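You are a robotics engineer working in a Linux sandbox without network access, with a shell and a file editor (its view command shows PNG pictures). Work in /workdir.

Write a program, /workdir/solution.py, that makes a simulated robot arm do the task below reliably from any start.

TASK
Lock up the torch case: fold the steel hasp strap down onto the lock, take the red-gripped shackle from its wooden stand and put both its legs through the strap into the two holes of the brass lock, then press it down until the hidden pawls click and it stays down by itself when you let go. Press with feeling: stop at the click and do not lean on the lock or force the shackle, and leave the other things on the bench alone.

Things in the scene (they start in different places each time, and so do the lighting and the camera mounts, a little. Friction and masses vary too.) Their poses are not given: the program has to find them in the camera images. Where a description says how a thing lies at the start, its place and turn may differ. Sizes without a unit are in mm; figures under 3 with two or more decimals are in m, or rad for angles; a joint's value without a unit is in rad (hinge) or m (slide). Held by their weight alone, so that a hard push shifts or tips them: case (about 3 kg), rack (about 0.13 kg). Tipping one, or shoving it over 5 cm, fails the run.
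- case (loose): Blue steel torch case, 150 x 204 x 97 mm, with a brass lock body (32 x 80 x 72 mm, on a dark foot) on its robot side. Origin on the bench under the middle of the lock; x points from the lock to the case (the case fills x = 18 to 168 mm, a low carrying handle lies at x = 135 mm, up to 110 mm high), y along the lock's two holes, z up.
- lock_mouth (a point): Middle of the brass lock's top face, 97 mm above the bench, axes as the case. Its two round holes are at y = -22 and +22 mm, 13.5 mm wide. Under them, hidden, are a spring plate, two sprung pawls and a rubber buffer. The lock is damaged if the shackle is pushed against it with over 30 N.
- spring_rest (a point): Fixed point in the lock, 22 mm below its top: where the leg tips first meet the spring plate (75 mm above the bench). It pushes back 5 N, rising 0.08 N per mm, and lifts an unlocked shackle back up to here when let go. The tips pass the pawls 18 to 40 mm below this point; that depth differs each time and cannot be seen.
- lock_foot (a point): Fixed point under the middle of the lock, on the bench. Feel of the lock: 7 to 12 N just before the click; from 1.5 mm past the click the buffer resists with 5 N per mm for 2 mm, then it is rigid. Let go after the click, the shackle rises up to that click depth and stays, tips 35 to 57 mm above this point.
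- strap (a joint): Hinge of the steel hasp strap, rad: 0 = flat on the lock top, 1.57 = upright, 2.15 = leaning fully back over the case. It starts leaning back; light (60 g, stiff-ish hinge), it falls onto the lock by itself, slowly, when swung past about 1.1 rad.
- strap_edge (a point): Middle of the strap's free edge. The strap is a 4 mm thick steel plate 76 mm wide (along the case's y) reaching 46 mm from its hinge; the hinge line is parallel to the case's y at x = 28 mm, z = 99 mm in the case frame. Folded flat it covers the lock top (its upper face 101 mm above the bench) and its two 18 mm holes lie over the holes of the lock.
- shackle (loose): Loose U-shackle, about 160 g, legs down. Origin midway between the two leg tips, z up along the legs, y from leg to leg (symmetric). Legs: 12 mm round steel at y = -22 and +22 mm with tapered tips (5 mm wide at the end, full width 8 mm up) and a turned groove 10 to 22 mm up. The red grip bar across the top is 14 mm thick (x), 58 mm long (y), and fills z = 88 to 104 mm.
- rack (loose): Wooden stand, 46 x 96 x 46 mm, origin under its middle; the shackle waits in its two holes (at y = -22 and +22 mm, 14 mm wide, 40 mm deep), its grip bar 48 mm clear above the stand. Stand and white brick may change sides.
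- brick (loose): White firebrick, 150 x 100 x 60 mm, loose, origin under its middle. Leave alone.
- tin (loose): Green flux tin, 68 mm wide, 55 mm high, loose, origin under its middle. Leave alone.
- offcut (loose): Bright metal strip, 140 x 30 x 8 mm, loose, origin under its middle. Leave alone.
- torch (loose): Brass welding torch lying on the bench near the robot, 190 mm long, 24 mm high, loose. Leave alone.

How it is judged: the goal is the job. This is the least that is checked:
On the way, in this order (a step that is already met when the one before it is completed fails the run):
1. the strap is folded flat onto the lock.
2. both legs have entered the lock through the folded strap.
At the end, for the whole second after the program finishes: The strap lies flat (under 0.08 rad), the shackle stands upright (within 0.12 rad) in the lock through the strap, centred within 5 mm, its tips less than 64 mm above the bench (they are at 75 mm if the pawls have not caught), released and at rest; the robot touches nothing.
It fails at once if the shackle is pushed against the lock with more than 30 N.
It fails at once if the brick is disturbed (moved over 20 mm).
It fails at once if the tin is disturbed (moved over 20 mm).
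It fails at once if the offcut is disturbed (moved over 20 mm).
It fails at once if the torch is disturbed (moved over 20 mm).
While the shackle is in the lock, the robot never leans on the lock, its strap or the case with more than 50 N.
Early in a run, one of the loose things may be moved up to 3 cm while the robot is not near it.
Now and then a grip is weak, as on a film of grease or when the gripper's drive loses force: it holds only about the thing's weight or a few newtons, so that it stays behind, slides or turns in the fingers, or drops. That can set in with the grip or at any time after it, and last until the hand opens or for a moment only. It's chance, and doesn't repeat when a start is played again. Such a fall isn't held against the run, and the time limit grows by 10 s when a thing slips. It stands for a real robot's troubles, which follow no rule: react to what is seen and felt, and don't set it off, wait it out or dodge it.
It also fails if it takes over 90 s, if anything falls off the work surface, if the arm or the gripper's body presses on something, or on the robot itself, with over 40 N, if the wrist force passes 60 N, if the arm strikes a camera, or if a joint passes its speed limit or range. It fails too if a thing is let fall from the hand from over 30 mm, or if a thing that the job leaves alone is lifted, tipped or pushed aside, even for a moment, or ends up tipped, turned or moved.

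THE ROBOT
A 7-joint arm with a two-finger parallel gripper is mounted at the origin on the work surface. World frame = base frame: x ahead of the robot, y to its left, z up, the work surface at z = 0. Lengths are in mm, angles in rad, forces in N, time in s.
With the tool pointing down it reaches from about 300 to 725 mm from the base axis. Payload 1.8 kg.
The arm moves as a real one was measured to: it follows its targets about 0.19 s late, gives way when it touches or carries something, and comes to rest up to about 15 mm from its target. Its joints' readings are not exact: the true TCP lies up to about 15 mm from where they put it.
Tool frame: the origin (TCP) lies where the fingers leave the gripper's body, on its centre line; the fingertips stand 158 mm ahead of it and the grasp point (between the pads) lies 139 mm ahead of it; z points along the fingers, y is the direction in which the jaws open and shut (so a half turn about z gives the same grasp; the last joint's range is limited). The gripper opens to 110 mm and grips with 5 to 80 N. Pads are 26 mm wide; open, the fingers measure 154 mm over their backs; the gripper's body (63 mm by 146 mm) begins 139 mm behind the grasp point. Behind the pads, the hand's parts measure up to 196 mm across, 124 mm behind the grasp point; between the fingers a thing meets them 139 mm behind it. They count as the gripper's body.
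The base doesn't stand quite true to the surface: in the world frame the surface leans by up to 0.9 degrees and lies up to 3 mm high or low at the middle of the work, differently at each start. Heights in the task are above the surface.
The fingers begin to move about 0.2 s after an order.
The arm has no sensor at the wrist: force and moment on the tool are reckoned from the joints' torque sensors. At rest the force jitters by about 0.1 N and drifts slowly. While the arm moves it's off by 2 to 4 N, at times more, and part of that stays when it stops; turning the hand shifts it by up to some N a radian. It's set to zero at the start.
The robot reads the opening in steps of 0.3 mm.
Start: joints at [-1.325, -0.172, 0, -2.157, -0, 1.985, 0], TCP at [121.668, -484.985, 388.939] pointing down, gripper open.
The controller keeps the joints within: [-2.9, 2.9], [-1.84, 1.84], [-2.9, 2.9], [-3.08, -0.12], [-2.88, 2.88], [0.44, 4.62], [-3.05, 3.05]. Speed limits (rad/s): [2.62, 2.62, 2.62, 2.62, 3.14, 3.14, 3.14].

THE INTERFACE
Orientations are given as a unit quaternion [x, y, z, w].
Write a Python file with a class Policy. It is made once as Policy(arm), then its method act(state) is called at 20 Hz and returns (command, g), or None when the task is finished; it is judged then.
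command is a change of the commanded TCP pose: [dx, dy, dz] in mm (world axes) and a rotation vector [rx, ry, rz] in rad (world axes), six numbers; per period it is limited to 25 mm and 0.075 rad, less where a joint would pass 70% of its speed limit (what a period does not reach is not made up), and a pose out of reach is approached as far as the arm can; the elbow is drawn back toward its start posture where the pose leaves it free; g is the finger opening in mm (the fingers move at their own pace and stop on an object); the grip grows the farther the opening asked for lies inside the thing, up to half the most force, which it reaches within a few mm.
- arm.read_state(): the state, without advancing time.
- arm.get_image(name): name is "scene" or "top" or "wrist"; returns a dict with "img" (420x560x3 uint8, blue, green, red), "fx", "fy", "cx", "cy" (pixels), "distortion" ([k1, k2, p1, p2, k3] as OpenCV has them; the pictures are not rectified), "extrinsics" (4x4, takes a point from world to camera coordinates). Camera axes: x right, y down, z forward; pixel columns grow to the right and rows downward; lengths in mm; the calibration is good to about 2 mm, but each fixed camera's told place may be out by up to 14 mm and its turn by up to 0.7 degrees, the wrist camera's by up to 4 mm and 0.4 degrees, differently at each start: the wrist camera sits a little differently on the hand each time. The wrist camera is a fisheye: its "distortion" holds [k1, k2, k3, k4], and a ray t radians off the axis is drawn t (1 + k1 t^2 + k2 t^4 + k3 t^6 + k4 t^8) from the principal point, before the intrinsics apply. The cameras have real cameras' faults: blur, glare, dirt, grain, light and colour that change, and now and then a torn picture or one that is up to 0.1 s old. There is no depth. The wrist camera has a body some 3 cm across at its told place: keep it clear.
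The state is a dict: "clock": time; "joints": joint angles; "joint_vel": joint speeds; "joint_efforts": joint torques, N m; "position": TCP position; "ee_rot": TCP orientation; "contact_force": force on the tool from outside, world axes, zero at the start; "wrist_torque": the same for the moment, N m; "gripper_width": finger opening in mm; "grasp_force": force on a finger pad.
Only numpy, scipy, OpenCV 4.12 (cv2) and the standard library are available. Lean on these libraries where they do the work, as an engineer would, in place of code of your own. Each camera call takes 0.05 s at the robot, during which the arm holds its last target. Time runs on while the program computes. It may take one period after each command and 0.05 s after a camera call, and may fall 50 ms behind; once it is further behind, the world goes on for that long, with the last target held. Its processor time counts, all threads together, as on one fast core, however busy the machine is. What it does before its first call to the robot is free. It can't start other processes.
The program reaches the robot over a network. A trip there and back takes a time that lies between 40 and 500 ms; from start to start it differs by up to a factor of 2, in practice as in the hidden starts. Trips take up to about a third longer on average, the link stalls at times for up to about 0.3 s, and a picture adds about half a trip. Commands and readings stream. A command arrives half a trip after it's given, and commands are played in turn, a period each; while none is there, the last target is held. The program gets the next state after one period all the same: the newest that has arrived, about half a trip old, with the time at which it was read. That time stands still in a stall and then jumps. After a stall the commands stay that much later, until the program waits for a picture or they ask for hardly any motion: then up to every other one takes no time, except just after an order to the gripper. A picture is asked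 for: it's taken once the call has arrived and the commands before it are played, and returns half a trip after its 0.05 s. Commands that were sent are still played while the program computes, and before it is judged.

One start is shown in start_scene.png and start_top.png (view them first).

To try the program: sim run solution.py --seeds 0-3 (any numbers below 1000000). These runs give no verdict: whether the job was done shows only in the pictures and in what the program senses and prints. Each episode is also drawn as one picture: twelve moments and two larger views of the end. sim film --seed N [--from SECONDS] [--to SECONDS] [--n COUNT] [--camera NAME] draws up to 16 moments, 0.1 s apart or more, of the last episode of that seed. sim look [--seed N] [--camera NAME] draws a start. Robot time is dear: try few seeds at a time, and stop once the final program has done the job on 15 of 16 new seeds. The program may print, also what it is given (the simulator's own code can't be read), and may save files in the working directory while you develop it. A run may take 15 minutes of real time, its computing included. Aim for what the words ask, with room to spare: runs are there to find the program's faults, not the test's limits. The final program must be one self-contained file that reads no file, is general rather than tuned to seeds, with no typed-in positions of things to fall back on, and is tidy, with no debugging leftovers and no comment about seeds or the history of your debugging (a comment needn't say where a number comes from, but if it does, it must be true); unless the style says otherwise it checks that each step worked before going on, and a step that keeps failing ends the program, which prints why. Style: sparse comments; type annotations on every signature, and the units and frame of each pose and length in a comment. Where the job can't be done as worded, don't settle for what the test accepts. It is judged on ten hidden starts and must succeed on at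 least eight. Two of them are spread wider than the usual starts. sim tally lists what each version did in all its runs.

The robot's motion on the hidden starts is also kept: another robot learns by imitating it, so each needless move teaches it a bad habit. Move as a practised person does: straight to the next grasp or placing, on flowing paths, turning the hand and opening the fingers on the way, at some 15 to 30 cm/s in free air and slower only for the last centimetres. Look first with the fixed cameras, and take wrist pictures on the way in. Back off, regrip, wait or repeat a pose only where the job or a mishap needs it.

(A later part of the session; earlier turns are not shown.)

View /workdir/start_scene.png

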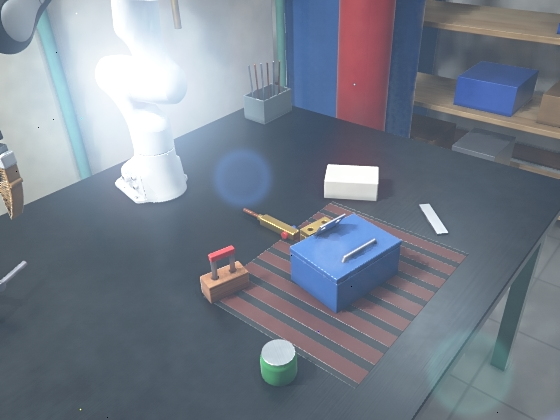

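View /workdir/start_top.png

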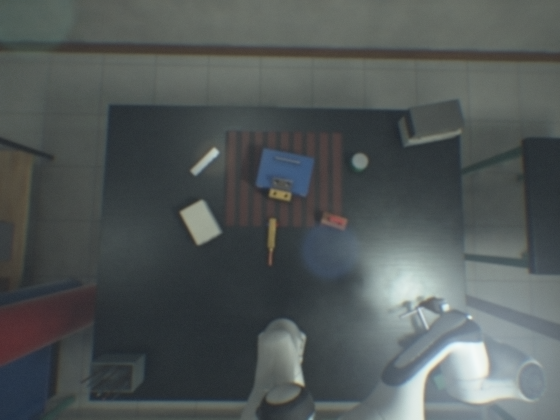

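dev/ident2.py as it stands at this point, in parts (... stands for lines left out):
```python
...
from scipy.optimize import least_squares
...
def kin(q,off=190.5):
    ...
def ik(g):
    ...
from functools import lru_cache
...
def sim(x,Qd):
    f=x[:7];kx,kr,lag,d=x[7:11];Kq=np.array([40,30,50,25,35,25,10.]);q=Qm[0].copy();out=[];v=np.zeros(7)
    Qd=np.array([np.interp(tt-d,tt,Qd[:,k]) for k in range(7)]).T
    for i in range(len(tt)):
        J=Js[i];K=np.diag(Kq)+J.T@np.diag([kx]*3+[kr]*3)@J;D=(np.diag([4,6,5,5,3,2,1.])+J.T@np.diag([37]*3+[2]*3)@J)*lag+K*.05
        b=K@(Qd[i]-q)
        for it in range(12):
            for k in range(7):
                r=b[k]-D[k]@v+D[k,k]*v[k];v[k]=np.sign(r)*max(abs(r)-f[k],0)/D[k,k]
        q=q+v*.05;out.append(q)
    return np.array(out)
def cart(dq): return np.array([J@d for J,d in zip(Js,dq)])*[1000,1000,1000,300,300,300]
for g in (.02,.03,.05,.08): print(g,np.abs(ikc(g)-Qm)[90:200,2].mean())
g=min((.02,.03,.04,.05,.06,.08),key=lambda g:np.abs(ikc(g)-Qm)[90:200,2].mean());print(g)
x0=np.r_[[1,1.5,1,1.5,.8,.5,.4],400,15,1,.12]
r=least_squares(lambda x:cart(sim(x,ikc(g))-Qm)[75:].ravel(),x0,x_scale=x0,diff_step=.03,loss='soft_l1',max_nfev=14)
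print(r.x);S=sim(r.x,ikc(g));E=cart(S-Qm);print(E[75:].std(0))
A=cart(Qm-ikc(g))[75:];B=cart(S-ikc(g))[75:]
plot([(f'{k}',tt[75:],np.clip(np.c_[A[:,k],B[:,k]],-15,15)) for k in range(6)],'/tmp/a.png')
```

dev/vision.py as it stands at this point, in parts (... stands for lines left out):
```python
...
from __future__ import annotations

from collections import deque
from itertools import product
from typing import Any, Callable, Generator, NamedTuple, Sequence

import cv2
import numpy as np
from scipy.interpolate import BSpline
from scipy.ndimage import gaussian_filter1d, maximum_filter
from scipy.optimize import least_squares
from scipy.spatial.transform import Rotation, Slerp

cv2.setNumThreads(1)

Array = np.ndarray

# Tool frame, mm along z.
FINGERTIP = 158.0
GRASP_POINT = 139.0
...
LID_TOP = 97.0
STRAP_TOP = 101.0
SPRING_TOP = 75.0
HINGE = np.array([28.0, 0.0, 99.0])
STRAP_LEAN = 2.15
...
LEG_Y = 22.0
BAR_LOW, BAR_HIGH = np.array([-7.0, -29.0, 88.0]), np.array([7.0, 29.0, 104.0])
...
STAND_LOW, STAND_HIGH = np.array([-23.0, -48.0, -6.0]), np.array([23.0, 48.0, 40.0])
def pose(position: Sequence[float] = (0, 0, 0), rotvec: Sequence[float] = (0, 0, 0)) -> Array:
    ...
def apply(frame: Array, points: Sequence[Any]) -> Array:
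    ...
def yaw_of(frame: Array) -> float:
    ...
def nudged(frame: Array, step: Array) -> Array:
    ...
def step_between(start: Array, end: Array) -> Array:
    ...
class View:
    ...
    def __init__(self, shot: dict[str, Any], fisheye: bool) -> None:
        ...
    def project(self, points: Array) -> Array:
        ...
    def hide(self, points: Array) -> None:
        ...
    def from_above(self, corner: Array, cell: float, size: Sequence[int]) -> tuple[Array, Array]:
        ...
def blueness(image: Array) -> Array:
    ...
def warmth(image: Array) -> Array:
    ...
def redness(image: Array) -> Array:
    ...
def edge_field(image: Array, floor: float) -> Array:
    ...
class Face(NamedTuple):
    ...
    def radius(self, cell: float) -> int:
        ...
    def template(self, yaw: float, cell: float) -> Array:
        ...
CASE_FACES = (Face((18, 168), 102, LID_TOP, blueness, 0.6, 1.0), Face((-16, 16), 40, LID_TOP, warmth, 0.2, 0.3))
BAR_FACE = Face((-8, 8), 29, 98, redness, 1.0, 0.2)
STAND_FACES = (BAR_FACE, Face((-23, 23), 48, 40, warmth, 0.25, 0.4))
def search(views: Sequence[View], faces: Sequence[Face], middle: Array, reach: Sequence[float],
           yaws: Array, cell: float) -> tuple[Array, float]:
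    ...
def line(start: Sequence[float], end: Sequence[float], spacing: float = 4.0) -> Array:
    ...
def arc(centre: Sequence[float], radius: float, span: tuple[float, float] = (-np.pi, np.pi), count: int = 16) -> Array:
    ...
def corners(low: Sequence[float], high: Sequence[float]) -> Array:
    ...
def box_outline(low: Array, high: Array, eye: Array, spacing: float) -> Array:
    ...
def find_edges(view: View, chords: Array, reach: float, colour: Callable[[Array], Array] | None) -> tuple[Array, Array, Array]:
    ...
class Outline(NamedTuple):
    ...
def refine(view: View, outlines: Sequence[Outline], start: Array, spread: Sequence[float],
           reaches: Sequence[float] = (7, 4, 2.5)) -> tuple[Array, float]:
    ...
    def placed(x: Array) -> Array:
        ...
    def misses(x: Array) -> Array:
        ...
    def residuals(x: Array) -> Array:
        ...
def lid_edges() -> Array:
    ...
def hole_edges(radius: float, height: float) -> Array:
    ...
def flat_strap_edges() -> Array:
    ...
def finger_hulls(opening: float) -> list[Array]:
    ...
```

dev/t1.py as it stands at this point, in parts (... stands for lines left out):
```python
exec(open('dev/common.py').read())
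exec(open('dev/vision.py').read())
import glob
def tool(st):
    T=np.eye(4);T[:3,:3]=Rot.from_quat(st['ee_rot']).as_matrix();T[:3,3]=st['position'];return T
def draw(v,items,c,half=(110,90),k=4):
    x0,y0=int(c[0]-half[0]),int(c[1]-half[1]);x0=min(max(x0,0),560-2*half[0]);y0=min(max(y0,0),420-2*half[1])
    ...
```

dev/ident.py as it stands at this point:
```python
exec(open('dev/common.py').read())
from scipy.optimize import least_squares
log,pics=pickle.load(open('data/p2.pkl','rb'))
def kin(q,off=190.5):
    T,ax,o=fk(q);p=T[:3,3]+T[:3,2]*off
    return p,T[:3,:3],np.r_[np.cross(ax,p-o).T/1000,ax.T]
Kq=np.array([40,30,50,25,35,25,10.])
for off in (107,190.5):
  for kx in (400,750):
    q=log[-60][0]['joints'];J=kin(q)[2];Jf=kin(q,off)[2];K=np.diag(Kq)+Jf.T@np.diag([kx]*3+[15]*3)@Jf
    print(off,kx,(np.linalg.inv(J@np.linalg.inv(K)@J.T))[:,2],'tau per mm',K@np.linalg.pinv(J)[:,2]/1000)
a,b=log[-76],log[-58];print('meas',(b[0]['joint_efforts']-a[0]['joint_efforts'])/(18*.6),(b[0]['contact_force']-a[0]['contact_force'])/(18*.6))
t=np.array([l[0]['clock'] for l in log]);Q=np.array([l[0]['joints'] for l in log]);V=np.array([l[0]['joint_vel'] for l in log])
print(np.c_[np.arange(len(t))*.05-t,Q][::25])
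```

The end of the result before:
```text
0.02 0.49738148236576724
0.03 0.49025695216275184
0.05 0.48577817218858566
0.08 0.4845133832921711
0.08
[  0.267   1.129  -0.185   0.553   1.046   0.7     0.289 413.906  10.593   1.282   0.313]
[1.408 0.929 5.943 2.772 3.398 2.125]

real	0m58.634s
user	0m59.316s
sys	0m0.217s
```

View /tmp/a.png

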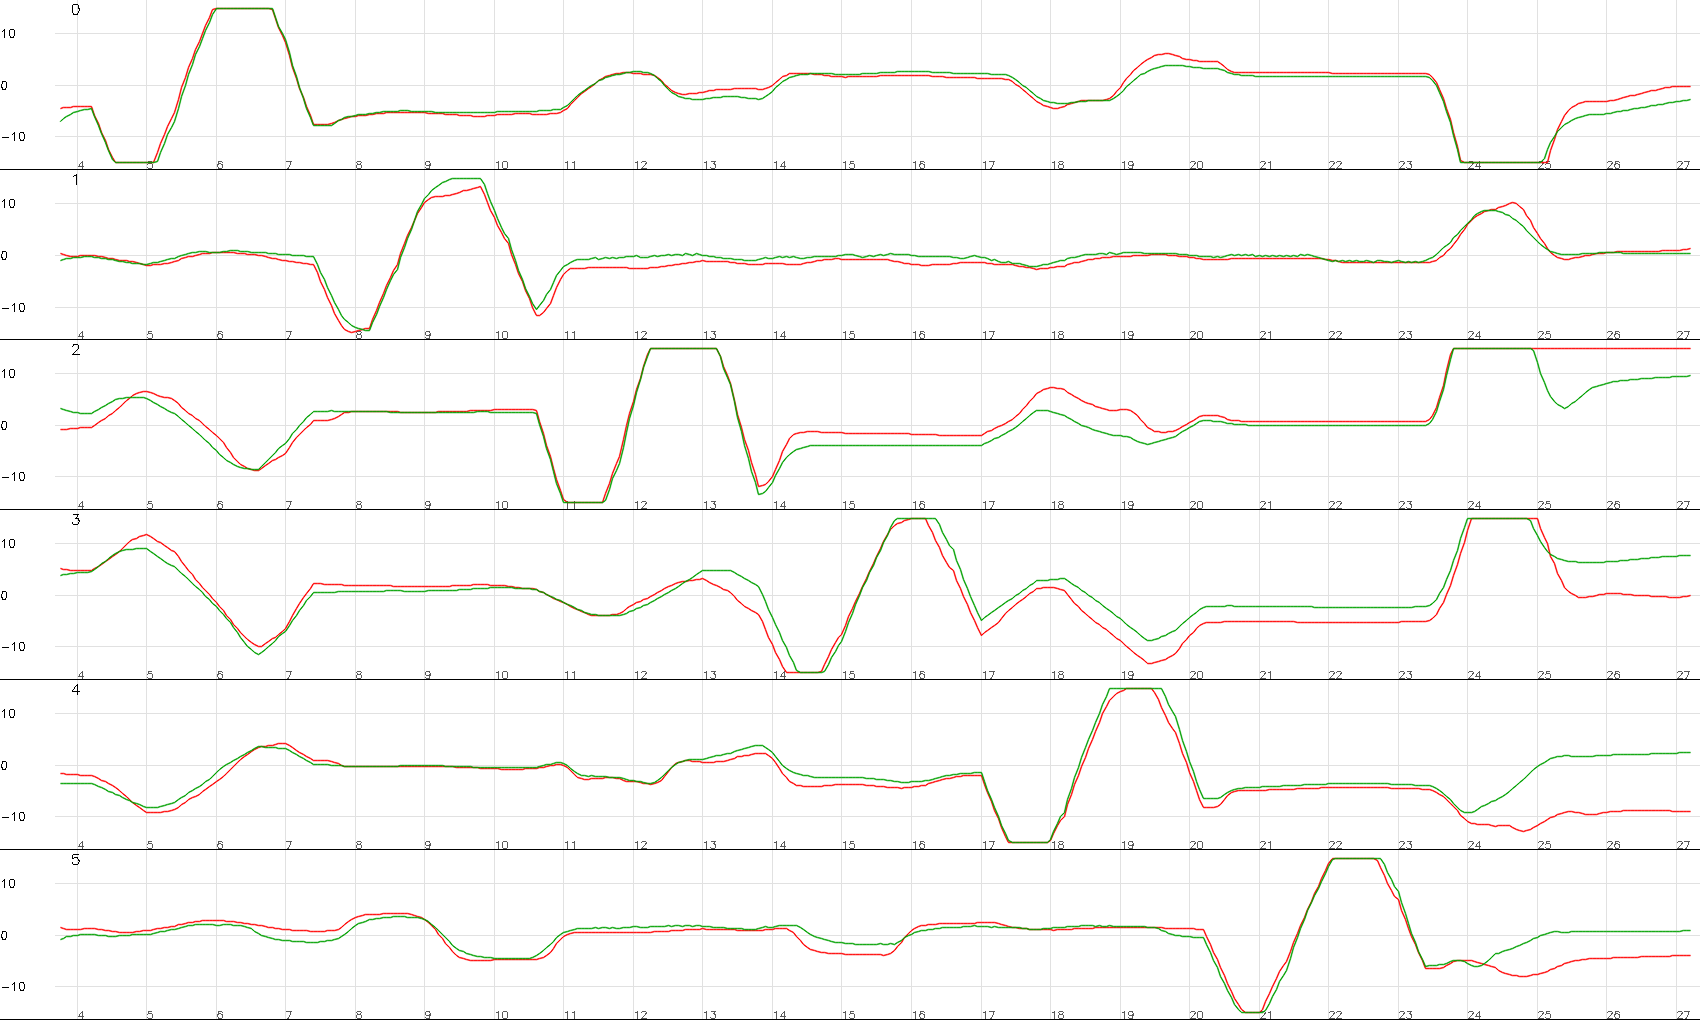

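```bash
cd /workdir; sed -i 's/@(q0-q)/@((q0-q)*[0,0,1,0,0,0,0])/; s/(.02,.03,.05,.08)/(.03,.05,.08,.1,.15)/; s/(.02,.03,.04,.05,.06,.08)/(.03,.04,.05,.06,.07,.08,.1,.12,.15)/; s/400,15,1,.12\]/400,15,1,.2,1]/; s/b=K@(Qd\[i\]-q)/b=K@(Qd[i]-q)-J[2]*x[11]/' dev/ident2.py; time python3 dev/ident2.py
```

View /tmp/a.png

```text
0.03 0.0119813766784812
0.05 0.07748671956809773
0.08 0.1195352588608236
0.1 0.1288010675305033
0.15 0.13584164907795507
0.03
[ -0.897   0.9    -1.356   0.74    1.069   0.722   0.419 352.125  16.66    0.632   0.335   1.405]
[1.894 0.985 1.332 0.628 0.407 0.486]

real	1m12.554s
user	1m12.572s
sys	0m0.334s
```

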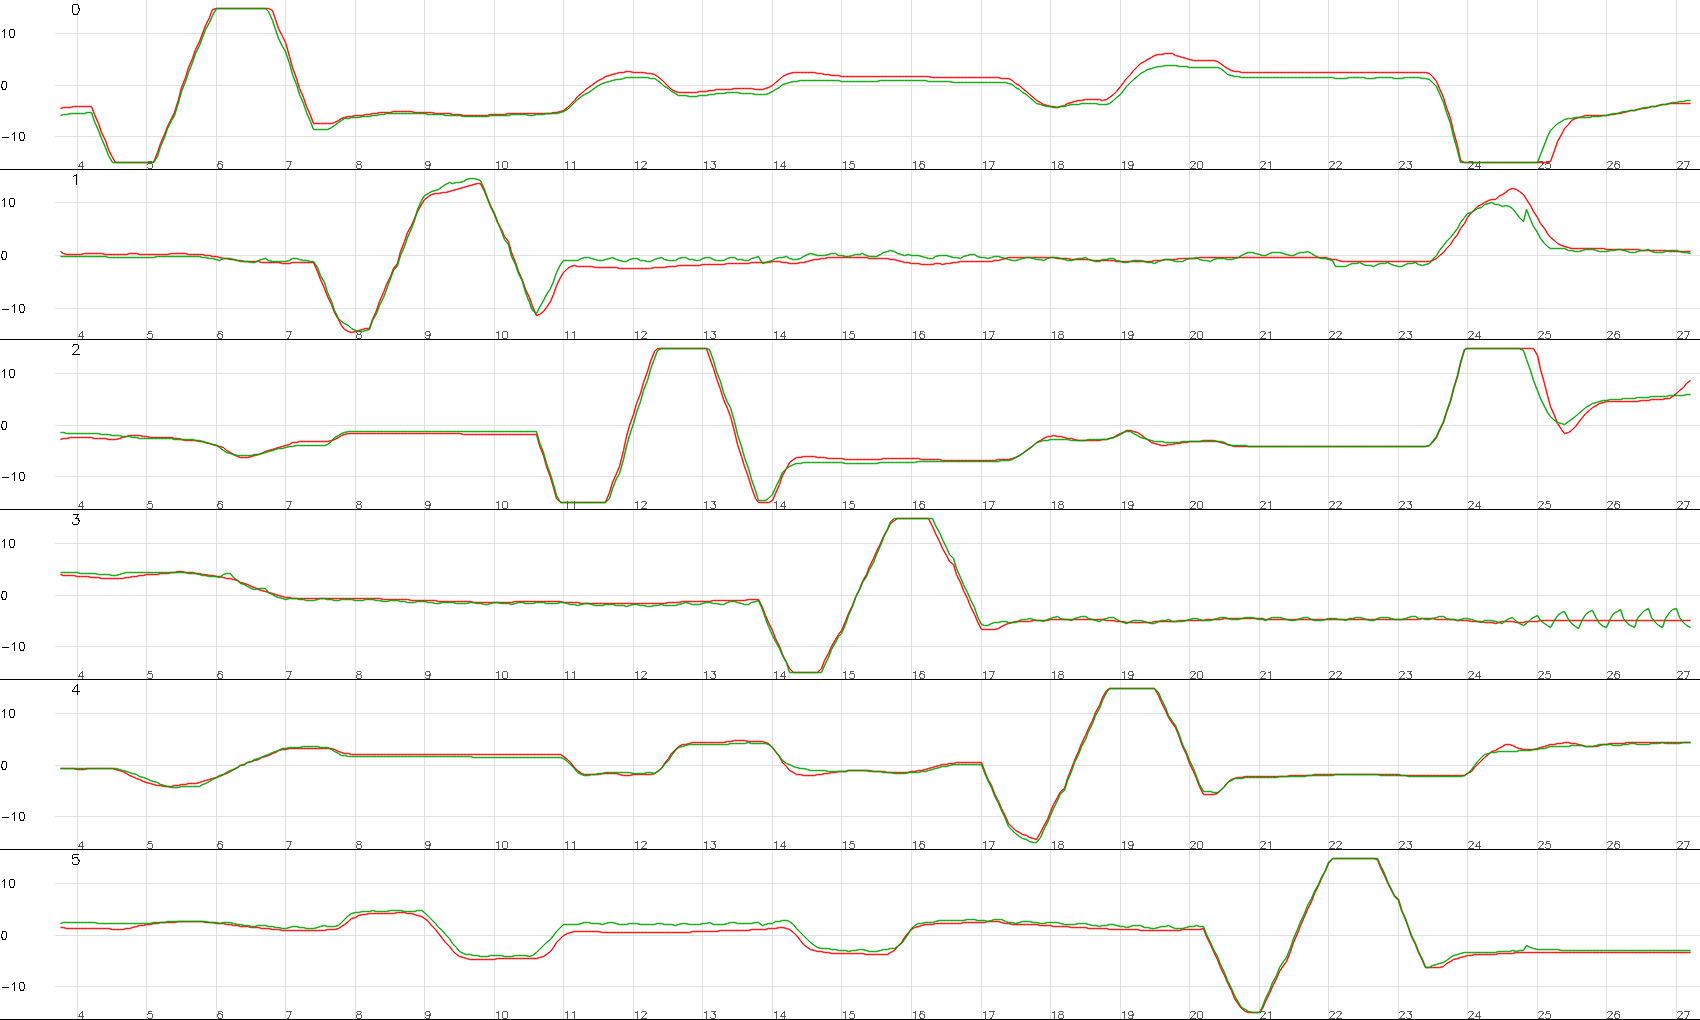

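```bash
cd /workdir; cat > dev/motion.py <<'E'


PERIOD = 0.05
Steps = Generator[tuple[Array, float], None, Any]

# The arm: modified DH rows (a, d in m; alpha), stiffness (N m/rad, N/m) and joint friction (N m).
LINKS = ((0, 0.333, 0), (0, 0, -np.pi / 2), (0, 0.316, np.pi / 2), (0.0825, 0, np.pi / 2),
         (-0.0825, 0.384, -np.pi / 2), (0, 0, np.pi / 2), (0.088, 0, np.pi / 2))
JOINT_STIFFNESS = np.diag([40.0, 30, 50, 25, 35, 25, 10])
TOOL_STIFFNESS = np.diag([400.0, 400, 400, 15, 15, 15])
JOINT_FRICTION = np.array([0.25, 0.85, 0.25, 0.65, 0.9, 0.62, 0.33])
TO_MM = np.array([1000.0, 1000, 1000, 1, 1, 1])
LEVER = np.array([1.0, 1, 1, 250, 250, 250])  # mm that a mm or a rad counts for


def jacobian(joints: Array, point: Array) -> Array:
    """Jacobian (m, rad; world axes) of a point on the hand (world, mm)."""
    frame, columns = np.eye(4), []
    for (a, d, alpha), angle in zip(LINKS, joints):
        frame = frame @ pose((a, 0, 0), (alpha, 0, 0)) @ pose((0, 0, d), (0, 0, angle))
        columns.append(np.r_[np.cross(frame[:3, 2], point / 1000 - frame[:3, 3]), frame[:3, 2]])
    return np.array(columns).T


def plan_path(start: Array, via: Sequence[Array], end: Array, speeds: Sequence[float],
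              turn_span: tuple[float, float] = (0.0, 0.8), end_speed: float = 0.0) -> list[Array]:
    """Poses, one per period, on a curve that rounds the corners `via` (world, mm).

    `speeds` (mm/s) holds one limit for each via point and for both ends; the turn is made
    within the share `turn_span` of the way.
    """
    controls = np.array([start[:3, 3], *via, end[:3, 3]])
    degree = min(2, len(controls) - 1)
    knots = np.r_[[0] * degree, np.linspace(0, 1, len(controls) - degree + 1), [1] * degree]
    curve = BSpline(knots, np.c_[controls, speeds], degree)(np.linspace(0, 1, 160))
    points, speed = curve[:, :3], curve[:, 3]
    moves = np.diff(points, axis=0)
    lengths = np.linalg.norm(moves, axis=1) + 1e-6
    share = np.clip((np.r_[0, np.cumsum(lengths)] / lengths.sum() - turn_span[0]) / np.ptp(turn_span), 0, 1)
    share = share ** 2 * (3 - 2 * share)
    turn = step_between(start, end)[3:]
    bend = np.linalg.norm(np.diff(moves / lengths[:, None], axis=0), axis=1) / lengths[1:]
    lengths = np.maximum(lengths, np.diff(share) * np.linalg.norm(turn) * LEVER[3])
    acceleration = 550.0
    speed[1:-1] = np.minimum(speed[1:-1], np.sqrt(acceleration / (bend + 1e-9)))
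    speed[0], speed[-1] = 0.0, end_speed
    run = 2 * acceleration * np.r_[0, np.cumsum(lengths)]
    speed = np.sqrt(np.min(speed ** 2 + abs(run[:, None] - run), axis=1))
    times = np.r_[0, np.cumsum(2 * lengths / (speed[1:] + speed[:-1]))]
    ticks = np.linspace(0, times[-1], int(times[-1] / PERIOD) + 2)[1:]
    samples = make_interp_spline(times, np.c_[points - points[0], np.outer(share, turn)], k=1)(ticks)
    return [nudged(start, sample) for sample in samples]


class Hand:
    """Steers the TCP onto goal poses in spite of the arm's lag, give and joint friction."""

    def __init__(self, arm: Any) -> None:
        self.arm = arm
        self.state = arm.read_state()
        self.goal = self.commanded = self.aim = self.tcp
        self.recent = deque([self.goal], maxlen=16)
        self.trim = np.zeros(6)  # mm and rad, world axes
        self.lead = np.zeros(6)
        self.sliding = np.zeros(7)
        self.opening = float(self.state["gripper_width"])
        self.load = 0.0  # downward force that the hand should exert, N

    @property
    def tcp(self) -> Array:
        return pose(self.state["position"], Rotation.from_quat(self.state["ee_rot"]).as_rotvec())

    def step(self, goal: Array, trimming: bool = False) -> tuple[Array, float]:
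        """The command for one period."""
        self.lead += 0.5 * (step_between(self.goal, goal) * 0.11 / PERIOD - self.lead)
        self.goal = goal
        self.recent.append(goal)
        tcp = self.tcp
        if trimming:
            errors = [step_between(tcp, past) for past in list(self.recent)[:-4] or [goal]]
            error = min(errors, key=lambda e: np.linalg.norm(e * LEVER)) * LEVER
            error = np.clip(error - np.clip(error, -0.3, 0.3), -5, 5)
            self.trim += 1.2 * PERIOD * error / LEVER
        aim = nudged(goal, self.trim)
        jac = jacobian(self.state["joints"], tcp[:3, 3])
        joint_step = np.linalg.pinv(jac) @ (step_between(self.aim, aim) / TO_MM)
        self.sliding = np.clip(self.sliding + np.clip(joint_step / 0.0012, -0.6, 0.6), -1, 1)
        self.aim = aim
        force = np.array([0, 0, -self.load])
        wrench = np.r_[force, np.cross(tcp[:3, 2] * GRASP_POINT / 1000, force)]
        stiffness = JOINT_STIFFNESS + jac.T @ TOOL_STIFFNESS @ jac
        give = jac @ np.linalg.solve(stiffness, JOINT_FRICTION * self.sliding + jac.T @ wrench) * TO_MM
        command = step_between(self.commanded, nudged(aim, give + self.lead))
        command /= max(1.0, np.linalg.norm(command[:3]) / 22, np.linalg.norm(command[3:]) / 0.07)
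        self.commanded = nudged(self.commanded, command)
        return command, self.opening

    def hold(self, seconds: float, trimming: bool = False) -> Steps:
        for _ in range(round(seconds / PERIOD)):
            yield self.step(self.goal, trimming)
E
sed -i 's/import BSpline/import BSpline, make_interp_spline/; s/import Rotation, Slerp/import Rotation/' dev/vision.py
cat > dev/task.py <<'E'

    def look(self) -> tuple[View, Array]:
        shot = self.arm.get_image("wrist")
        self.state = self.arm.read_state()
        self.recent.extend([self.goal] * 8)
        view = View(shot, True)
        tcp = np.linalg.inv(view.extrinsics) @ self.mount
        for hull in finger_hulls(self.state["gripper_width"]):
            view.hide(apply(tcp, hull))
        return view, tcp


DOWN = pose(rotvec=(np.pi, 0, 0))


def fingertips_at(frame: Array, point: Sequence[float]) -> Array:
    return frame @ pose(point) @ DOWN @ pose((0, 0, -FINGERTIP))


def fit_case(view, guess, reach, folded):
    case, score = search([view], CASE_FACES, guess[:3, 3], (reach, reach), yaw_of(guess) + np.arange(-.1, .11, .05), 4)
    ol = [Outline(lid_edges())]
    case, q = refine(view, ol, case, (10, 10, 10, .015, .015, .1))
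    if folded:
        case, q = refine(view, ol + [Outline(hole_edges(6.75, 97))], case, (3, 3, 5, .015, .015, .03), (2.5,))
    print('case', case[:3, 3], Rotation.from_matrix(case[:3, :3]).as_euler('xyz'), score, q)
    return case


class Policy:
    def __init__(self, arm):
        self.arm = arm
        self.hand = Hand(arm)
        self.steps = self.run()

    def act(self, state):
        self.hand.state = state
        return next(self.steps, None)

    def move(self, via, end, speeds, trim_from=1e9, **kw):
        h = self.hand
        for g in plan_path(h.goal, [v[:3, 3] for v in via], end, speeds, **kw):
            yield h.step(g, np.linalg.norm(g[:3, 3] - end[:3, 3]) < trim_from)

    def run(self):
        h = self.hand
        vs = [View(self.arm.get_image(n), False) for n in ('top', 'scene')]
        h.mount = np.array(self.arm.get_image('wrist')['extrinsics']) @ h.tcp
        case, s1 = search(vs, CASE_FACES, np.array([550, 0, 0.]), (200, 300), np.arange(-.8, .81, .1), 6)
        sh, s2 = search(vs, STAND_FACES, np.array([500, 0, 6.]), (250, 450), np.arange(-1.5, 1.6, .157), 5)
        print('coarse', case[:3, 3], yaw_of(case), s1, sh[:3, 3], yaw_of(sh), s2)
        h.opening = 40
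        yield from self.move([], fingertips_at(case, (25, 0, 195)), (280, 280))
        yield from h.hold(.1)
        v, tcp = h.look()
        case = fit_case(v, case, 70, False)
        via = [fingertips_at(case, p) for p in ((100, 0, 190), (105, 0, 121), (40, 0, 121), (-25, 0, 121), (-25, 0, 185))]
        end = fingertips_at(sh, (0, 0, 160))
        for i, g in enumerate(plan_path(h.goal, [v[:3, 3] for v in via], end, (200, 200, 150, 120, 150, 250, 250), (.6, 1))):
            if i > 20 and g[2, 3] > 158 + 155: h.opening = 88
            yield h.step(g)
        yield from h.hold(.1)
        v, tcp = h.look()
        case = fit_case(v, case, 40, True)
        b, s = search([v], STAND_FACES, np.r_[sh[:2, 3], case[2, 3] + 6], (60, 60), yaw_of(sh) + np.arange(-.3, .31, .075), 2.5)
        b[:3, :3] = case[:3, :3] @ pose(rotvec=(0, 0, yaw_of(b) - yaw_of(case)))[:3, :3]
        eye = apply(np.linalg.inv(b), v.eye)
        ol = [Outline(box_outline(BAR_LOW, BAR_HIGH, eye, 3), redness), Outline(box_outline(STAND_LOW, STAND_HIGH, eye, 5))]
        sh, q = refine(v, ol, b, (10, 10, 3, .002, .002, .1), (5, 3, 2.5))
        print('sh', sh[:3, 3], yaw_of(sh), s, q)
        yield from self.move([fingertips_at(sh, (0, 0, 130))], fingertips_at(sh, (0, 0, 81)), (150, 120, 70), 40, turn_span=(0, .6))
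        yield from h.hold(.3, True)
        h.opening = 48
        while h.state['grasp_force'] < 15 and h.state['gripper_width'] > 52: yield h.step(h.goal)
        held = np.linalg.inv(h.tcp) @ sh
        print('held', held[:3, 3], Rotation.from_matrix((held @ DOWN)[:3, :3]).as_rotvec(), h.state['gripper_width'])
        pitch = Rotation.from_matrix((held @ DOWN)[:3, :3]).as_rotvec()[1]
        held = pose(held[:3, 3] * (1, 0, 1), (0, pitch, 0)) @ DOWN
        h.load = -1.6
        inv = np.linalg.inv
        via = [sh @ pose((0, 0, z)) @ inv(held) for z in (50, 145)]
        yield from self.move(via, case @ pose((0, 0, 135)) @ inv(held), (80, 150, 220, 220), turn_span=(.3, .95))
        yield from h.hold(.15)
        v, tcp = h.look()
        v.hide(apply(tcp @ held, corners((-8, -30, 0), (8, 30, 105))))
        case = fit_case(v, case, 30, True)
        v.clear[:] = 1
        b = tcp @ held
        eye = apply(np.linalg.inv(b), v.eye)
        ol = [Outline(box_outline(BAR_LOW, BAR_HIGH, eye, 3), redness)]
        b, q = refine(v, ol, b, (4, 4, 2, .001, .005, .02), (7, 3, 2.5))
        held = inv(tcp) @ b
        print('held', held[:3, 3], Rotation.from_matrix((held @ DOWN)[:3, :3]).as_rotvec(), q)
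        self.dbg = (case, held)
        at = lambda z: case @ pose((0, 0, z)) @ inv(held)
        yield from self.move([at(122)], at(108), (60, 50, 30), 100, turn_span=(0, .6))
        for i in range(40):
            e = apply(inv(case) @ h.tcp @ held, (0, 0, 0))
            if np.hypot(*e[:2]) < 1.2 and e[2] < 114: break
            yield h.step(h.goal, True)
        print('settled', i, e)
        h.look()
        z = 108; f0 = None; fs = []
        while z > 15:
            e = apply(inv(case) @ h.tcp @ held, (0, 0, 0))
            f = h.state['contact_force'][2]
            if e[2] > 102 or not fs: fs.append(f)
            f -= np.median(fs[-6:])
            if f > 17: break
            z -= (20 if z > 70 else 12) * PERIOD
            h.load = -1.6 + np.clip((78 - z) * .7, 0, 6.5)
            yield h.step(at(z))
        print('stop', z, e, f)
        yield from h.hold(.3)
        h.look()
        h.load = 0
        h.opening = 80
        yield from self.move([], h.tcp, (100, 100))
        yield from h.hold(.4)
        yield from self.move([], fingertips_at(case, (0, 0, 210)), (150, 150))
        yield from h.hold(.2)
        h.look()
E
cat > dev/logger.py <<'E'


import pickle as _pk, time as _tm
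np.set_printoptions(precision=3,suppress=True,linewidth=200)
_P=Policy
class _Arm:
    def __init__(s,a,o): s.a=a;s.o=o
    def read_state(s): return s.a.read_state()
    def get_image(s,n):
        d=s.a.get_image(n); s.o.pics.append(dict(d,name=n,st=s.a.read_state(),i=len(s.o.log))); return d
class Policy:
    def __init__(s,arm):
        s.log=[];s.pics=[];s.p=_P(_Arm(arm,s));s.id=_tm.time_ns()
    def act(s,st):
        r=None
        try:
            r=s.p.act(st)
            h=s.p.hand
            s.log.append(dict(st=st,goal=h.goal,cmd=h.commanded,g=h.opening,trim=h.trim.copy(),case=getattr(s.p,'case',None),held=getattr(s.p,'held',None)))
            if r is not None and 'HOOK' in globals(): r=HOOK(s,st,r)
            return r
        finally:
            if r is None:
                print('log',s.id); _pk.dump((s.log,s.pics,getattr(s.p,'dbg',None)),open(f'data/run_{s.id}.pkl','wb'))
E
cat > dev/show.py <<'E'
import sys
__name__='x';exec(open('dev/t1.py').read())
fs=sorted(glob.glob('data/run_*'));fn=fs[int(sys.argv[1])] if len(sys.argv[1])<5 else f'data/run_{sys.argv[1]}.pkl'
log,pics,dbg=pickle.load(open(fn,'rb'))
if dbg is None: dbg=(log[-1]['case'],[l['held'] for l in log if l['held'] is not None][-1])
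case,held=dbg;ci=np.linalg.inv(case)
t=np.array([l['st']['clock'] for l in log])
P=np.array([step_between(np.eye(4),ci@tool(l['st'])@held) for l in log]);G=np.array([step_between(np.eye(4),ci@l['goal']@held) for l in log])
F=np.array([l['st']['contact_force'] for l in log])@case[:3,:3];M=np.array([l['st']['wrist_torque'] for l in log])@case[:3,:3]
k=t>float(sys.argv[2]) if len(sys.argv)>2 else t>-1
plot([('pos',t,P[:,:3]),('tip xy',t[k],np.clip(P[k,:2],-8,8)),('z',t[k],np.c_[P[k,2],G[k,2]]),('rot mrad',t[k],np.clip(P[k,3:]*1000,-40,40)),('Fxy',t[k],F[k,:2]),('Fz',t[k],F[k,2]),('M',t[k],M[k]),('grip',t,[(l['st']['gripper_width'],l['st']['grasp_force']) for l in log])],'/tmp/a.png')
w=[cv2.resize(p['img'][110:310,160:400],None,fx=2.4,fy=2.4,interpolation=cv2.INTER_CUBIC) for p in pics if p['name']=='wrist' and p['i']>0]
w+=[w[0]*0]*(-len(w)%3);cv2.imwrite('/tmp/b.png',np.vstack([np.hstack(w[i:i+3]) for i in range(0,len(w),3)]))
E
cat dev/vision.py dev/motion.py dev/task.py dev/logger.py > dev/run.py; sim run dev/run.py --seeds 1; python3 dev/show.py -1 14
```

View /tmp/a.png

View /tmp/b.png

```text
seed 1: ran (23.61 s, 0.3 s of it while the program computed)
  peaks (forces smoothed over 0.04 s; joint_speed as a share of its limit): {'wrist_N': 21.56, 'joint_speed': 0.38}
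  printed:
    coarse [568. 156.   0.] 0.29999999999999966 1.4580905437469482 [ 455. -290.    6.] -0.40099999999999975 0.8493918180465698
    case [614.02  123.83   -0.977] [-0.003 -0.006  0.265] 1.6077306270599365 0.9230769230769231
    case [602.261 112.636  -3.466] [-0.005  0.009  0.274] 0.9507765173912048 0.6397058823529411
    sh [ 463.848 -315.658    3.753] -0.4279163680713301 1.0545275211334229 0.7045454545454546
    held [ -4.044  -0.318 236.207] [ 0.001 -0.    -0.001] 55.216
    case [614.48  122.865  -1.764] [-0.019 -0.011  0.257] 1.1682605743408203 0.875
    held [ -6.713  -3.521 237.015] [-0.     0.     0.003] 0.5517241379310345
    settled 4 [  0.603   0.978 109.033]
    stop 68.80000000000001 [ 7.789 -5.78  96.795] 17.14113290582876
    log 1799217219429499117
seed 1 drawn, picture: /workdir/pics/film_4_1.png
1 run
```

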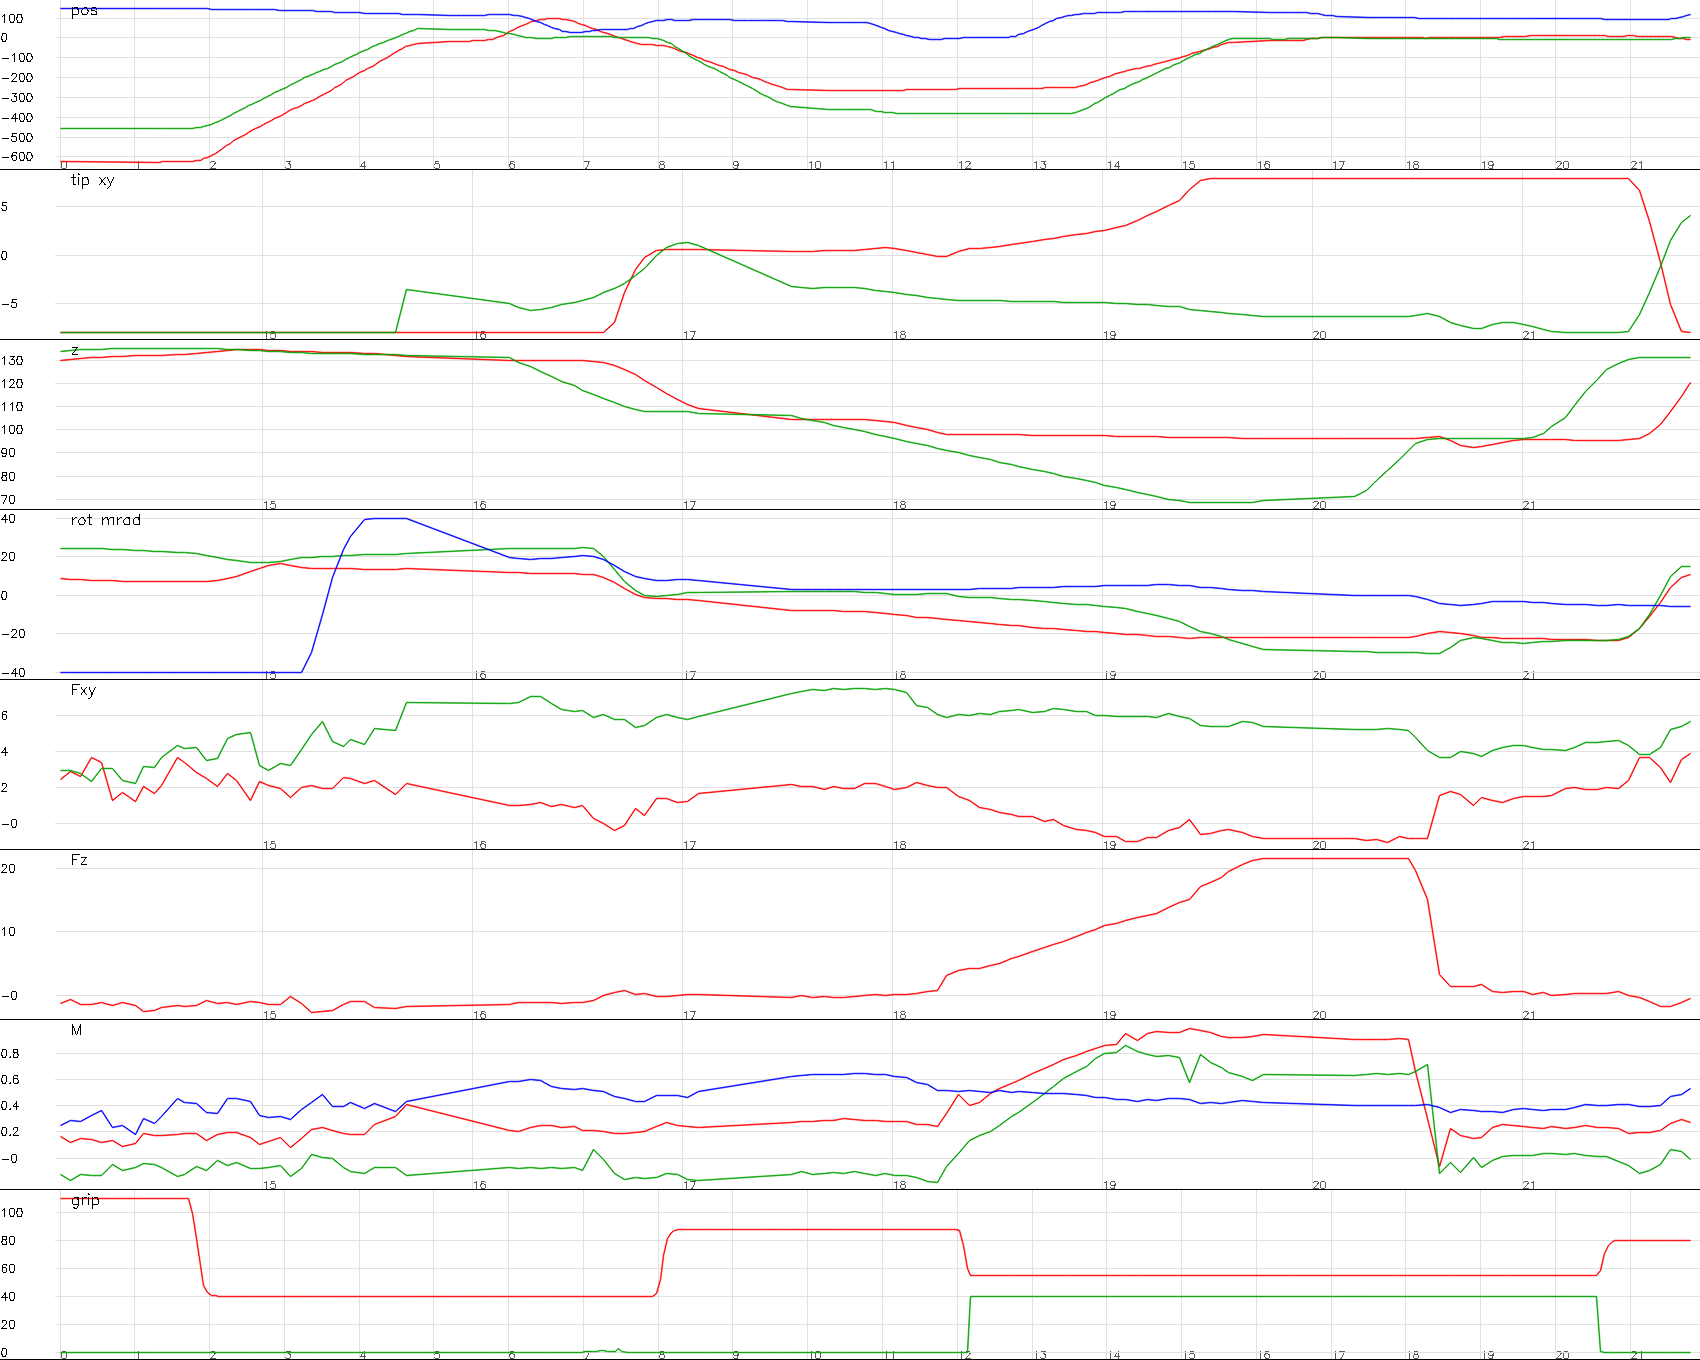

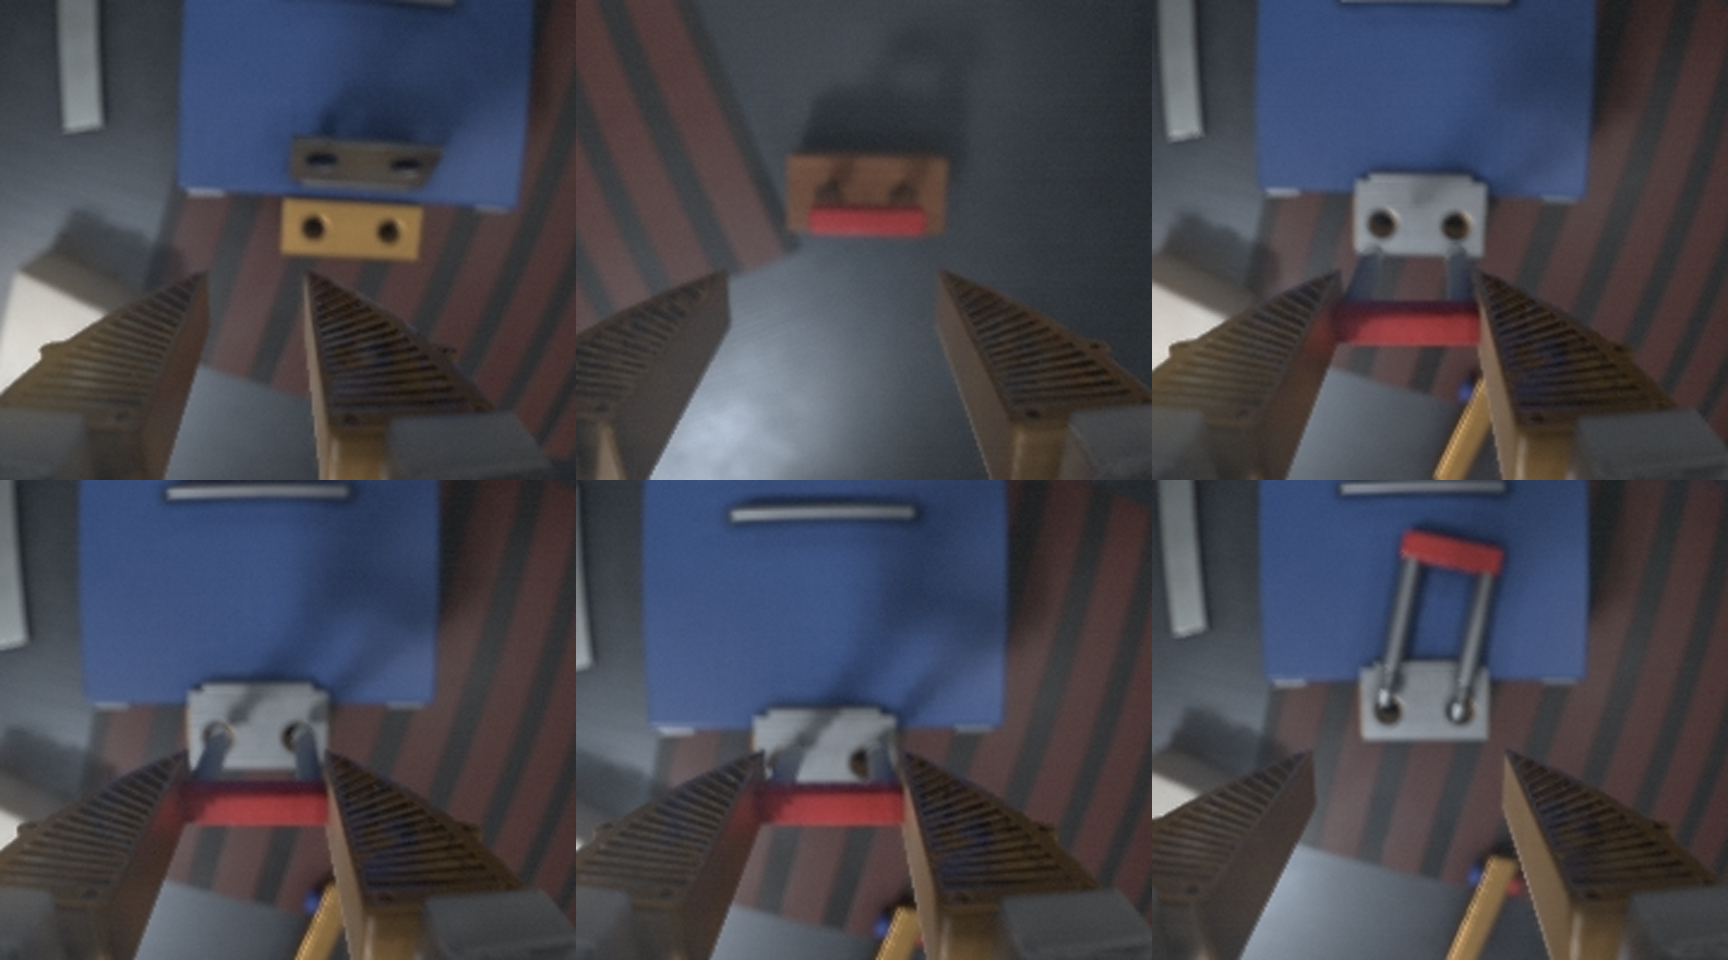

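```bash
cd /workdir; which gcc cc clang; cat > dev/ident3.py <<'E'
exec(open('dev/common.py').read())
import sys,glob
from scipy.optimize import least_squares
def kin(q,off=190.5):
    T,ax,o=fk(q);p=T[:3,3]+T[:3,2]*off
    return p,T[:3,:3],np.r_[np.cross(ax,p-o).T/1000,ax.T]
if sys.argv[1]=='p2':
    log=[(s,p,Rot.from_quat(r).as_matrix(),0) for s,p,r,g in pickle.load(open('data/p2.pkl','rb'))[0][:540]];tend=1e9
else:
    log=[(l['st'],l['cmd'][:3,3],l['cmd'][:3,:3],l['st']['grasp_force']>10) for l in pickle.load(open(sorted(glob.glob('data/run_*'))[int(sys.argv[1])],'rb'))[0]];tend=float(sys.argv[2])
log=[l for l in log if l[0]['clock']<tend]
t=np.array([l[0]['clock'] for l in log]);Q=np.array([l[0]['joints'] for l in log])
tc=t.copy()
for i in range(1,len(t)): tc[i]=max(tc[i-1]+.05,t[i]-.02)
q=Q[0].copy();Qd=[]
for st,p,r,_ in log:
    for it in range(2):
        pp,R,J=kin(q);e=np.r_[(p-pp)/1000,Rot.from_matrix(r@R.T).as_rotvec()];Ji=np.linalg.pinv(J)
        q=q+Ji@e+(it==0)*.026*(np.eye(7)-Ji@J)@(-q*[0,0,1,0,0,0,0])
    Qd.append(q)
Qd=np.array(Qd)
tt=np.arange(0,t[-1],.05);Qm=np.array([np.interp(tt,t,Q[:,k]) for k in range(7)]).T
ok=np.abs(tt[:,None]-t).min(1)<.04
Js=np.array([kin(q)[2] for q in Qm]);W=np.interp(tt,t,[l[3] for l in log])*1.6
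Vm=np.gradient(Qm,.05,axis=0);sp=np.linalg.norm(np.einsum('nij,nj->ni',Js,Vm)[:,:3],axis=1)*1000
w=ok/(1+(sp/40)**2)
def sim(X):
    n=len(X);f=X[:,:7];kx,kr,lag,d,fz=X[:,7:12].T;Kq=np.diag([40,30,50,25,35,25,10.]);q=np.tile(Qm[0],(n,1));out=[];v=np.zeros((n,7))
    # staircase held over pauses
    tk=np.c_[tc-.049,tc].ravel();Qk=np.stack([np.r_[Qd[:1],Qd[:-1]],Qd],1).reshape(-1,7)
    T=np.array([[np.interp(tt-dd,tk,Qk[:,k]) for k in range(7)] for dd in d]).transpose(2,0,1)
    for i,J in enumerate(Js):
        A=J[:3].T@J[:3];B=J[3:].T@J[3:];K=Kq+kx[:,None,None]*A+kr[:,None,None]*B;D=(np.diag([4,6,5,5,3,2,1.])+37*A+2*B)*lag[:,None,None]+K*.05
        b=np.einsum('nij,nj->ni',K,T[i]-q)-J[2]*(fz[:,None]+W[i])
        for it in range(15):
            for k in range(7):
                r=b[:,k]-(D[:,k]*v).sum(1)+D[:,k,k]*v[:,k];v[:,k]=np.sign(r)*np.maximum(abs(r)-f[:,k],0)/D[:,k,k]
        q=q+v*.05;out.append(q)
    return np.array(out).transpose(1,0,2)
def cart(dq): return np.einsum('tij,...tj->...ti',Js,dq)*[1000,1000,1000,300,300,300]
x0=np.r_[[.4,1,.4,.8,1,.7,.4],400,15,1,.3,1]
res=lambda X:(cart(sim(X)-Qm)*w[:,None]).reshape(len(X),-1)
def jac(x):
    h=x0*.04;R=res(np.r_[x+np.diag(h),x-np.diag(h)]);return ((R[:12]-R[12:])/(2*h[:,None])).T
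r=least_squares(lambda x:res(x[None])[0],x0,jac,x_scale=x0,loss='soft_l1',f_scale=.5,max_nfev=15,bounds=([.05]*7+[399,14.9,.3,.05,-5],[3]*7+[401,15.1,3,.7,5]))
S=sim(r.x[None])[0];print(sys.argv[1],r.x,(cart(S-Qm)*w[:,None]).std(0))
E=cart(S-Qm)
plot([(f'{k}',tt,np.clip(E[:,k]*(w>.3),-6,6)) for k in range(6)],f'/tmp/id{sys.argv[1]}.png')
E
export OMP_NUM_THREADS=1; python3 dev/ident3.py p2 & python3 dev/ident3.py 0 18.1; wait
python3 -c "
exec(open('dev/common.py').read())
__name__='x';exec(open('dev/t1.py').read())
log,pics,dbg=pickle.load(open(sorted(glob.glob('data/run_*'))[0],'rb'))
for l in log:
  if 15.5<l['st']['clock']<18.2: print(round(l['st']['clock'],2),l['st']['joints']*1000,step_between(l['goal'],l['cmd'])*[1,1,1,1e3,1e3,1e3])
"
```

```text
0 [  0.769   0.736   0.907   1.116   0.828   0.601   0.353 399.185  15.1     0.416   0.449   1.215] [0.436 0.413 0.474 0.286 0.352 0.26 ]
p2 [  0.318   0.946   0.066   0.782   1.047   0.725   0.394 400.245  15.095   0.789   0.308   1.571] [0.786 0.552 0.556 0.726 0.38  0.463]
15.53 [  -57.408   156.405   228.781 -1817.505   -45.985  1959.65   -115.19 ] [  5.195   4.246   3.767 -19.839   6.905   1.171]
15.53 [  -57.408   156.405   228.781 -1817.505   -45.985  1959.65   -115.19 ] [  4.681   2.653   3.829 -19.84    6.905   1.141]
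15.63 [  -29.322   184.866   229.618 -1782.251   -52.507  1951.625   -84.234] [  4.353   1.927   3.855 -19.99    6.16    1.032]
15.68 [  -18.472   196.963   229.615 -1767.548   -54.984  1948.309   -71.697] [  5.05    2.019   3.161 -18.867  -0.68    0.531]
16.18 [    5.106   226.933   206.532 -1729.631   -58.321  1938.282   -51.276] [  6.36    2.95    1.753 -17.898  -8.32   -0.476]
16.22 [    5.342   226.926   205.507 -1729.631   -58.317  1938.249   -51.268] [  6.535   3.785  -0.392 -18.103 -18.913  -2.714]
16.27 [    5.707   226.923   204.761 -1729.637   -58.319  1938.23    -51.272] [  5.772   3.928  -1.708 -19.002 -25.258  -4.733]
16.32 [    6.102   226.932   204.509 -1729.634   -58.311  1938.214   -51.277] [  4.491   3.695  -2.564 -19.861 -27.891  -5.89 ]
16.38 [    6.548   226.934   204.448 -1729.636   -58.321  1938.203   -51.276] [  3.893   3.431  -2.927 -19.849 -28.374  -6.093]
16.43 [    7.01    226.931   204.432 -1729.642   -58.318  1938.208   -51.276] [  3.613   3.132  -2.983 -19.126 -27.027  -5.36 ]
16.48 [    8.197   226.931   203.705 -1729.632   -58.316  1938.205   -51.272] [  3.307   2.795  -2.955 -17.933 -24.429  -3.866]
16.52 [    9.913   226.972   202.306 -1729.635   -58.319  1938.199   -51.273] [  2.995   2.448  -2.859 -16.872 -22.232  -2.64 ]
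16.57 [   12.91    227.367   200.002 -1729.631   -58.348  1939.116   -50.33 ] [  2.75    2.142  -2.771 -16.3   -21.463  -2.313]
16.62 [   17.067   228.729   197.19  -1729.737   -59.269  1944.638   -46.568] [  2.467   1.84   -2.629 -15.855 -21.104  -2.281]
16.68 [   22.209   230.685   194.068 -1731.1     -61.611  1954.841   -40.526] [  2.182   1.571  -2.479 -15.505 -20.961  -2.458]
16.73 [   27.799   232.795   190.924 -1734.12    -64.532  1966.58    -33.775] [  1.902   1.305  -2.323 -15.232 -20.943  -2.744]
16.77 [   33.488   235.003   187.739 -1738.148   -67.238  1977.737   -27.34 ] [  1.644   1.028  -2.108 -15.023 -20.984  -3.081]
16.82 [   38.083   237.      185.062 -1741.612   -68.855  1985.627   -23.028] [  1.426   0.767  -1.048 -14.848 -21.021  -3.47 ]
16.88 [   43.947   240.062   181.303 -1745.786   -69.67   1993.794   -19.338] [  1.019   0.54    0.391 -13.731 -21.19   -4.111]
16.93 [   48.296   242.76    178.093 -1748.608   -69.668  1998.748   -17.94 ] [  0.673   0.304   1.271 -12.338 -21.261  -4.866]
16.98 [   52.033   245.331   174.828 -1750.979   -69.672  2002.917   -17.349] [  0.387   0.079   1.823 -10.607 -21.202  -5.73 ]
17.02 [   55.251   247.567   171.482 -1753.164   -69.672  2006.788   -17.244] [  0.21   -0.098   2.1    -8.641 -20.962  -6.656]
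17.07 [   58.071   249.385   168.095 -1755.319   -69.668  2010.512   -17.253] [  1.113  -0.044   0.149 -10.727 -20.266  -5.875]
17.52 [   75.055   252.034   144.873 -1762.373   -69.676  2021.015   -17.248] [  1.153  -0.134  -0.377 -13.029 -20.796  -5.253]
17.57 [   75.616   252.037   144.193 -1762.365   -69.674  2021.04    -17.246] [  1.175  -0.189  -0.64  -14.202 -21.066  -4.946]
17.62 [   75.972   252.033   143.816 -1762.367   -69.671  2021.118   -17.249] [  1.18   -0.21   -0.768 -14.214 -21.07   -4.965]
17.68 [   76.249   252.032   143.586 -1762.372   -69.674  2021.152   -17.252] [  1.185  -0.23   -0.832 -14.225 -21.075  -4.984]
17.72 [   76.387   252.035   143.488 -1762.374   -69.673  2021.154   -17.25 ] [  1.189  -0.249  -0.865 -14.237 -21.079  -5.004]
17.77 [   76.502   252.031   143.434 -1762.38    -69.672  2021.175   -17.249] [  1.193  -0.268  -0.881 -14.249 -21.083  -5.024]
17.82 [   76.907   252.035   143.017 -1762.37    -69.678  2021.237   -17.25 ] [  1.197  -0.286  -0.89  -14.261 -21.088  -5.042]
17.87 [   78.087   252.032   141.709 -1762.54    -69.667  2021.703   -17.244] [  1.2    -0.306  -0.893 -14.27  -21.096  -5.059]
17.92 [   79.906   252.033   139.708 -1763.239   -69.672  2022.956   -17.244] [  1.202  -0.326  -0.893 -14.272 -21.107  -5.072]
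17.97 [   82.048   252.035   137.352 -1764.59    -69.674  2024.795   -17.249] [  1.202  -0.346  -0.894 -14.273 -21.12   -5.078]
18.01 [   83.962   252.035   135.272 -1766.129   -69.677  2026.611   -17.242] [  1.202  -0.367  -0.895 -14.275 -21.13   -5.082]
18.07 [   86.657   252.035   132.317 -1768.694   -69.67   2029.375   -17.246] [  1.2    -0.388  -0.896 -14.274 -21.143  -5.074]
18.12 [   88.958   252.072   129.789 -1771.068   -69.675  2031.833   -17.25 ] [  1.199  -0.409  -0.898 -14.276 -21.153  -5.068]
18.17 [   91.221   252.236   127.304 -1773.384   -69.669  2034.309   -17.245] [  1.197  -0.43   -0.9   -14.279 -21.163  -5.061]
which: no gcc in (/usr/local/sbin:/usr/local/bin:/usr/sbin:/usr/bin:/sbin:/bin)
which: no cc in (/usr/local/sbin:/usr/local/bin:/usr/sbin:/usr/bin:/sbin:/bin)
which: no clang in (/usr/local/sbin:/usr/local/bin:/usr/sbin:/usr/bin:/sbin:/bin)
```

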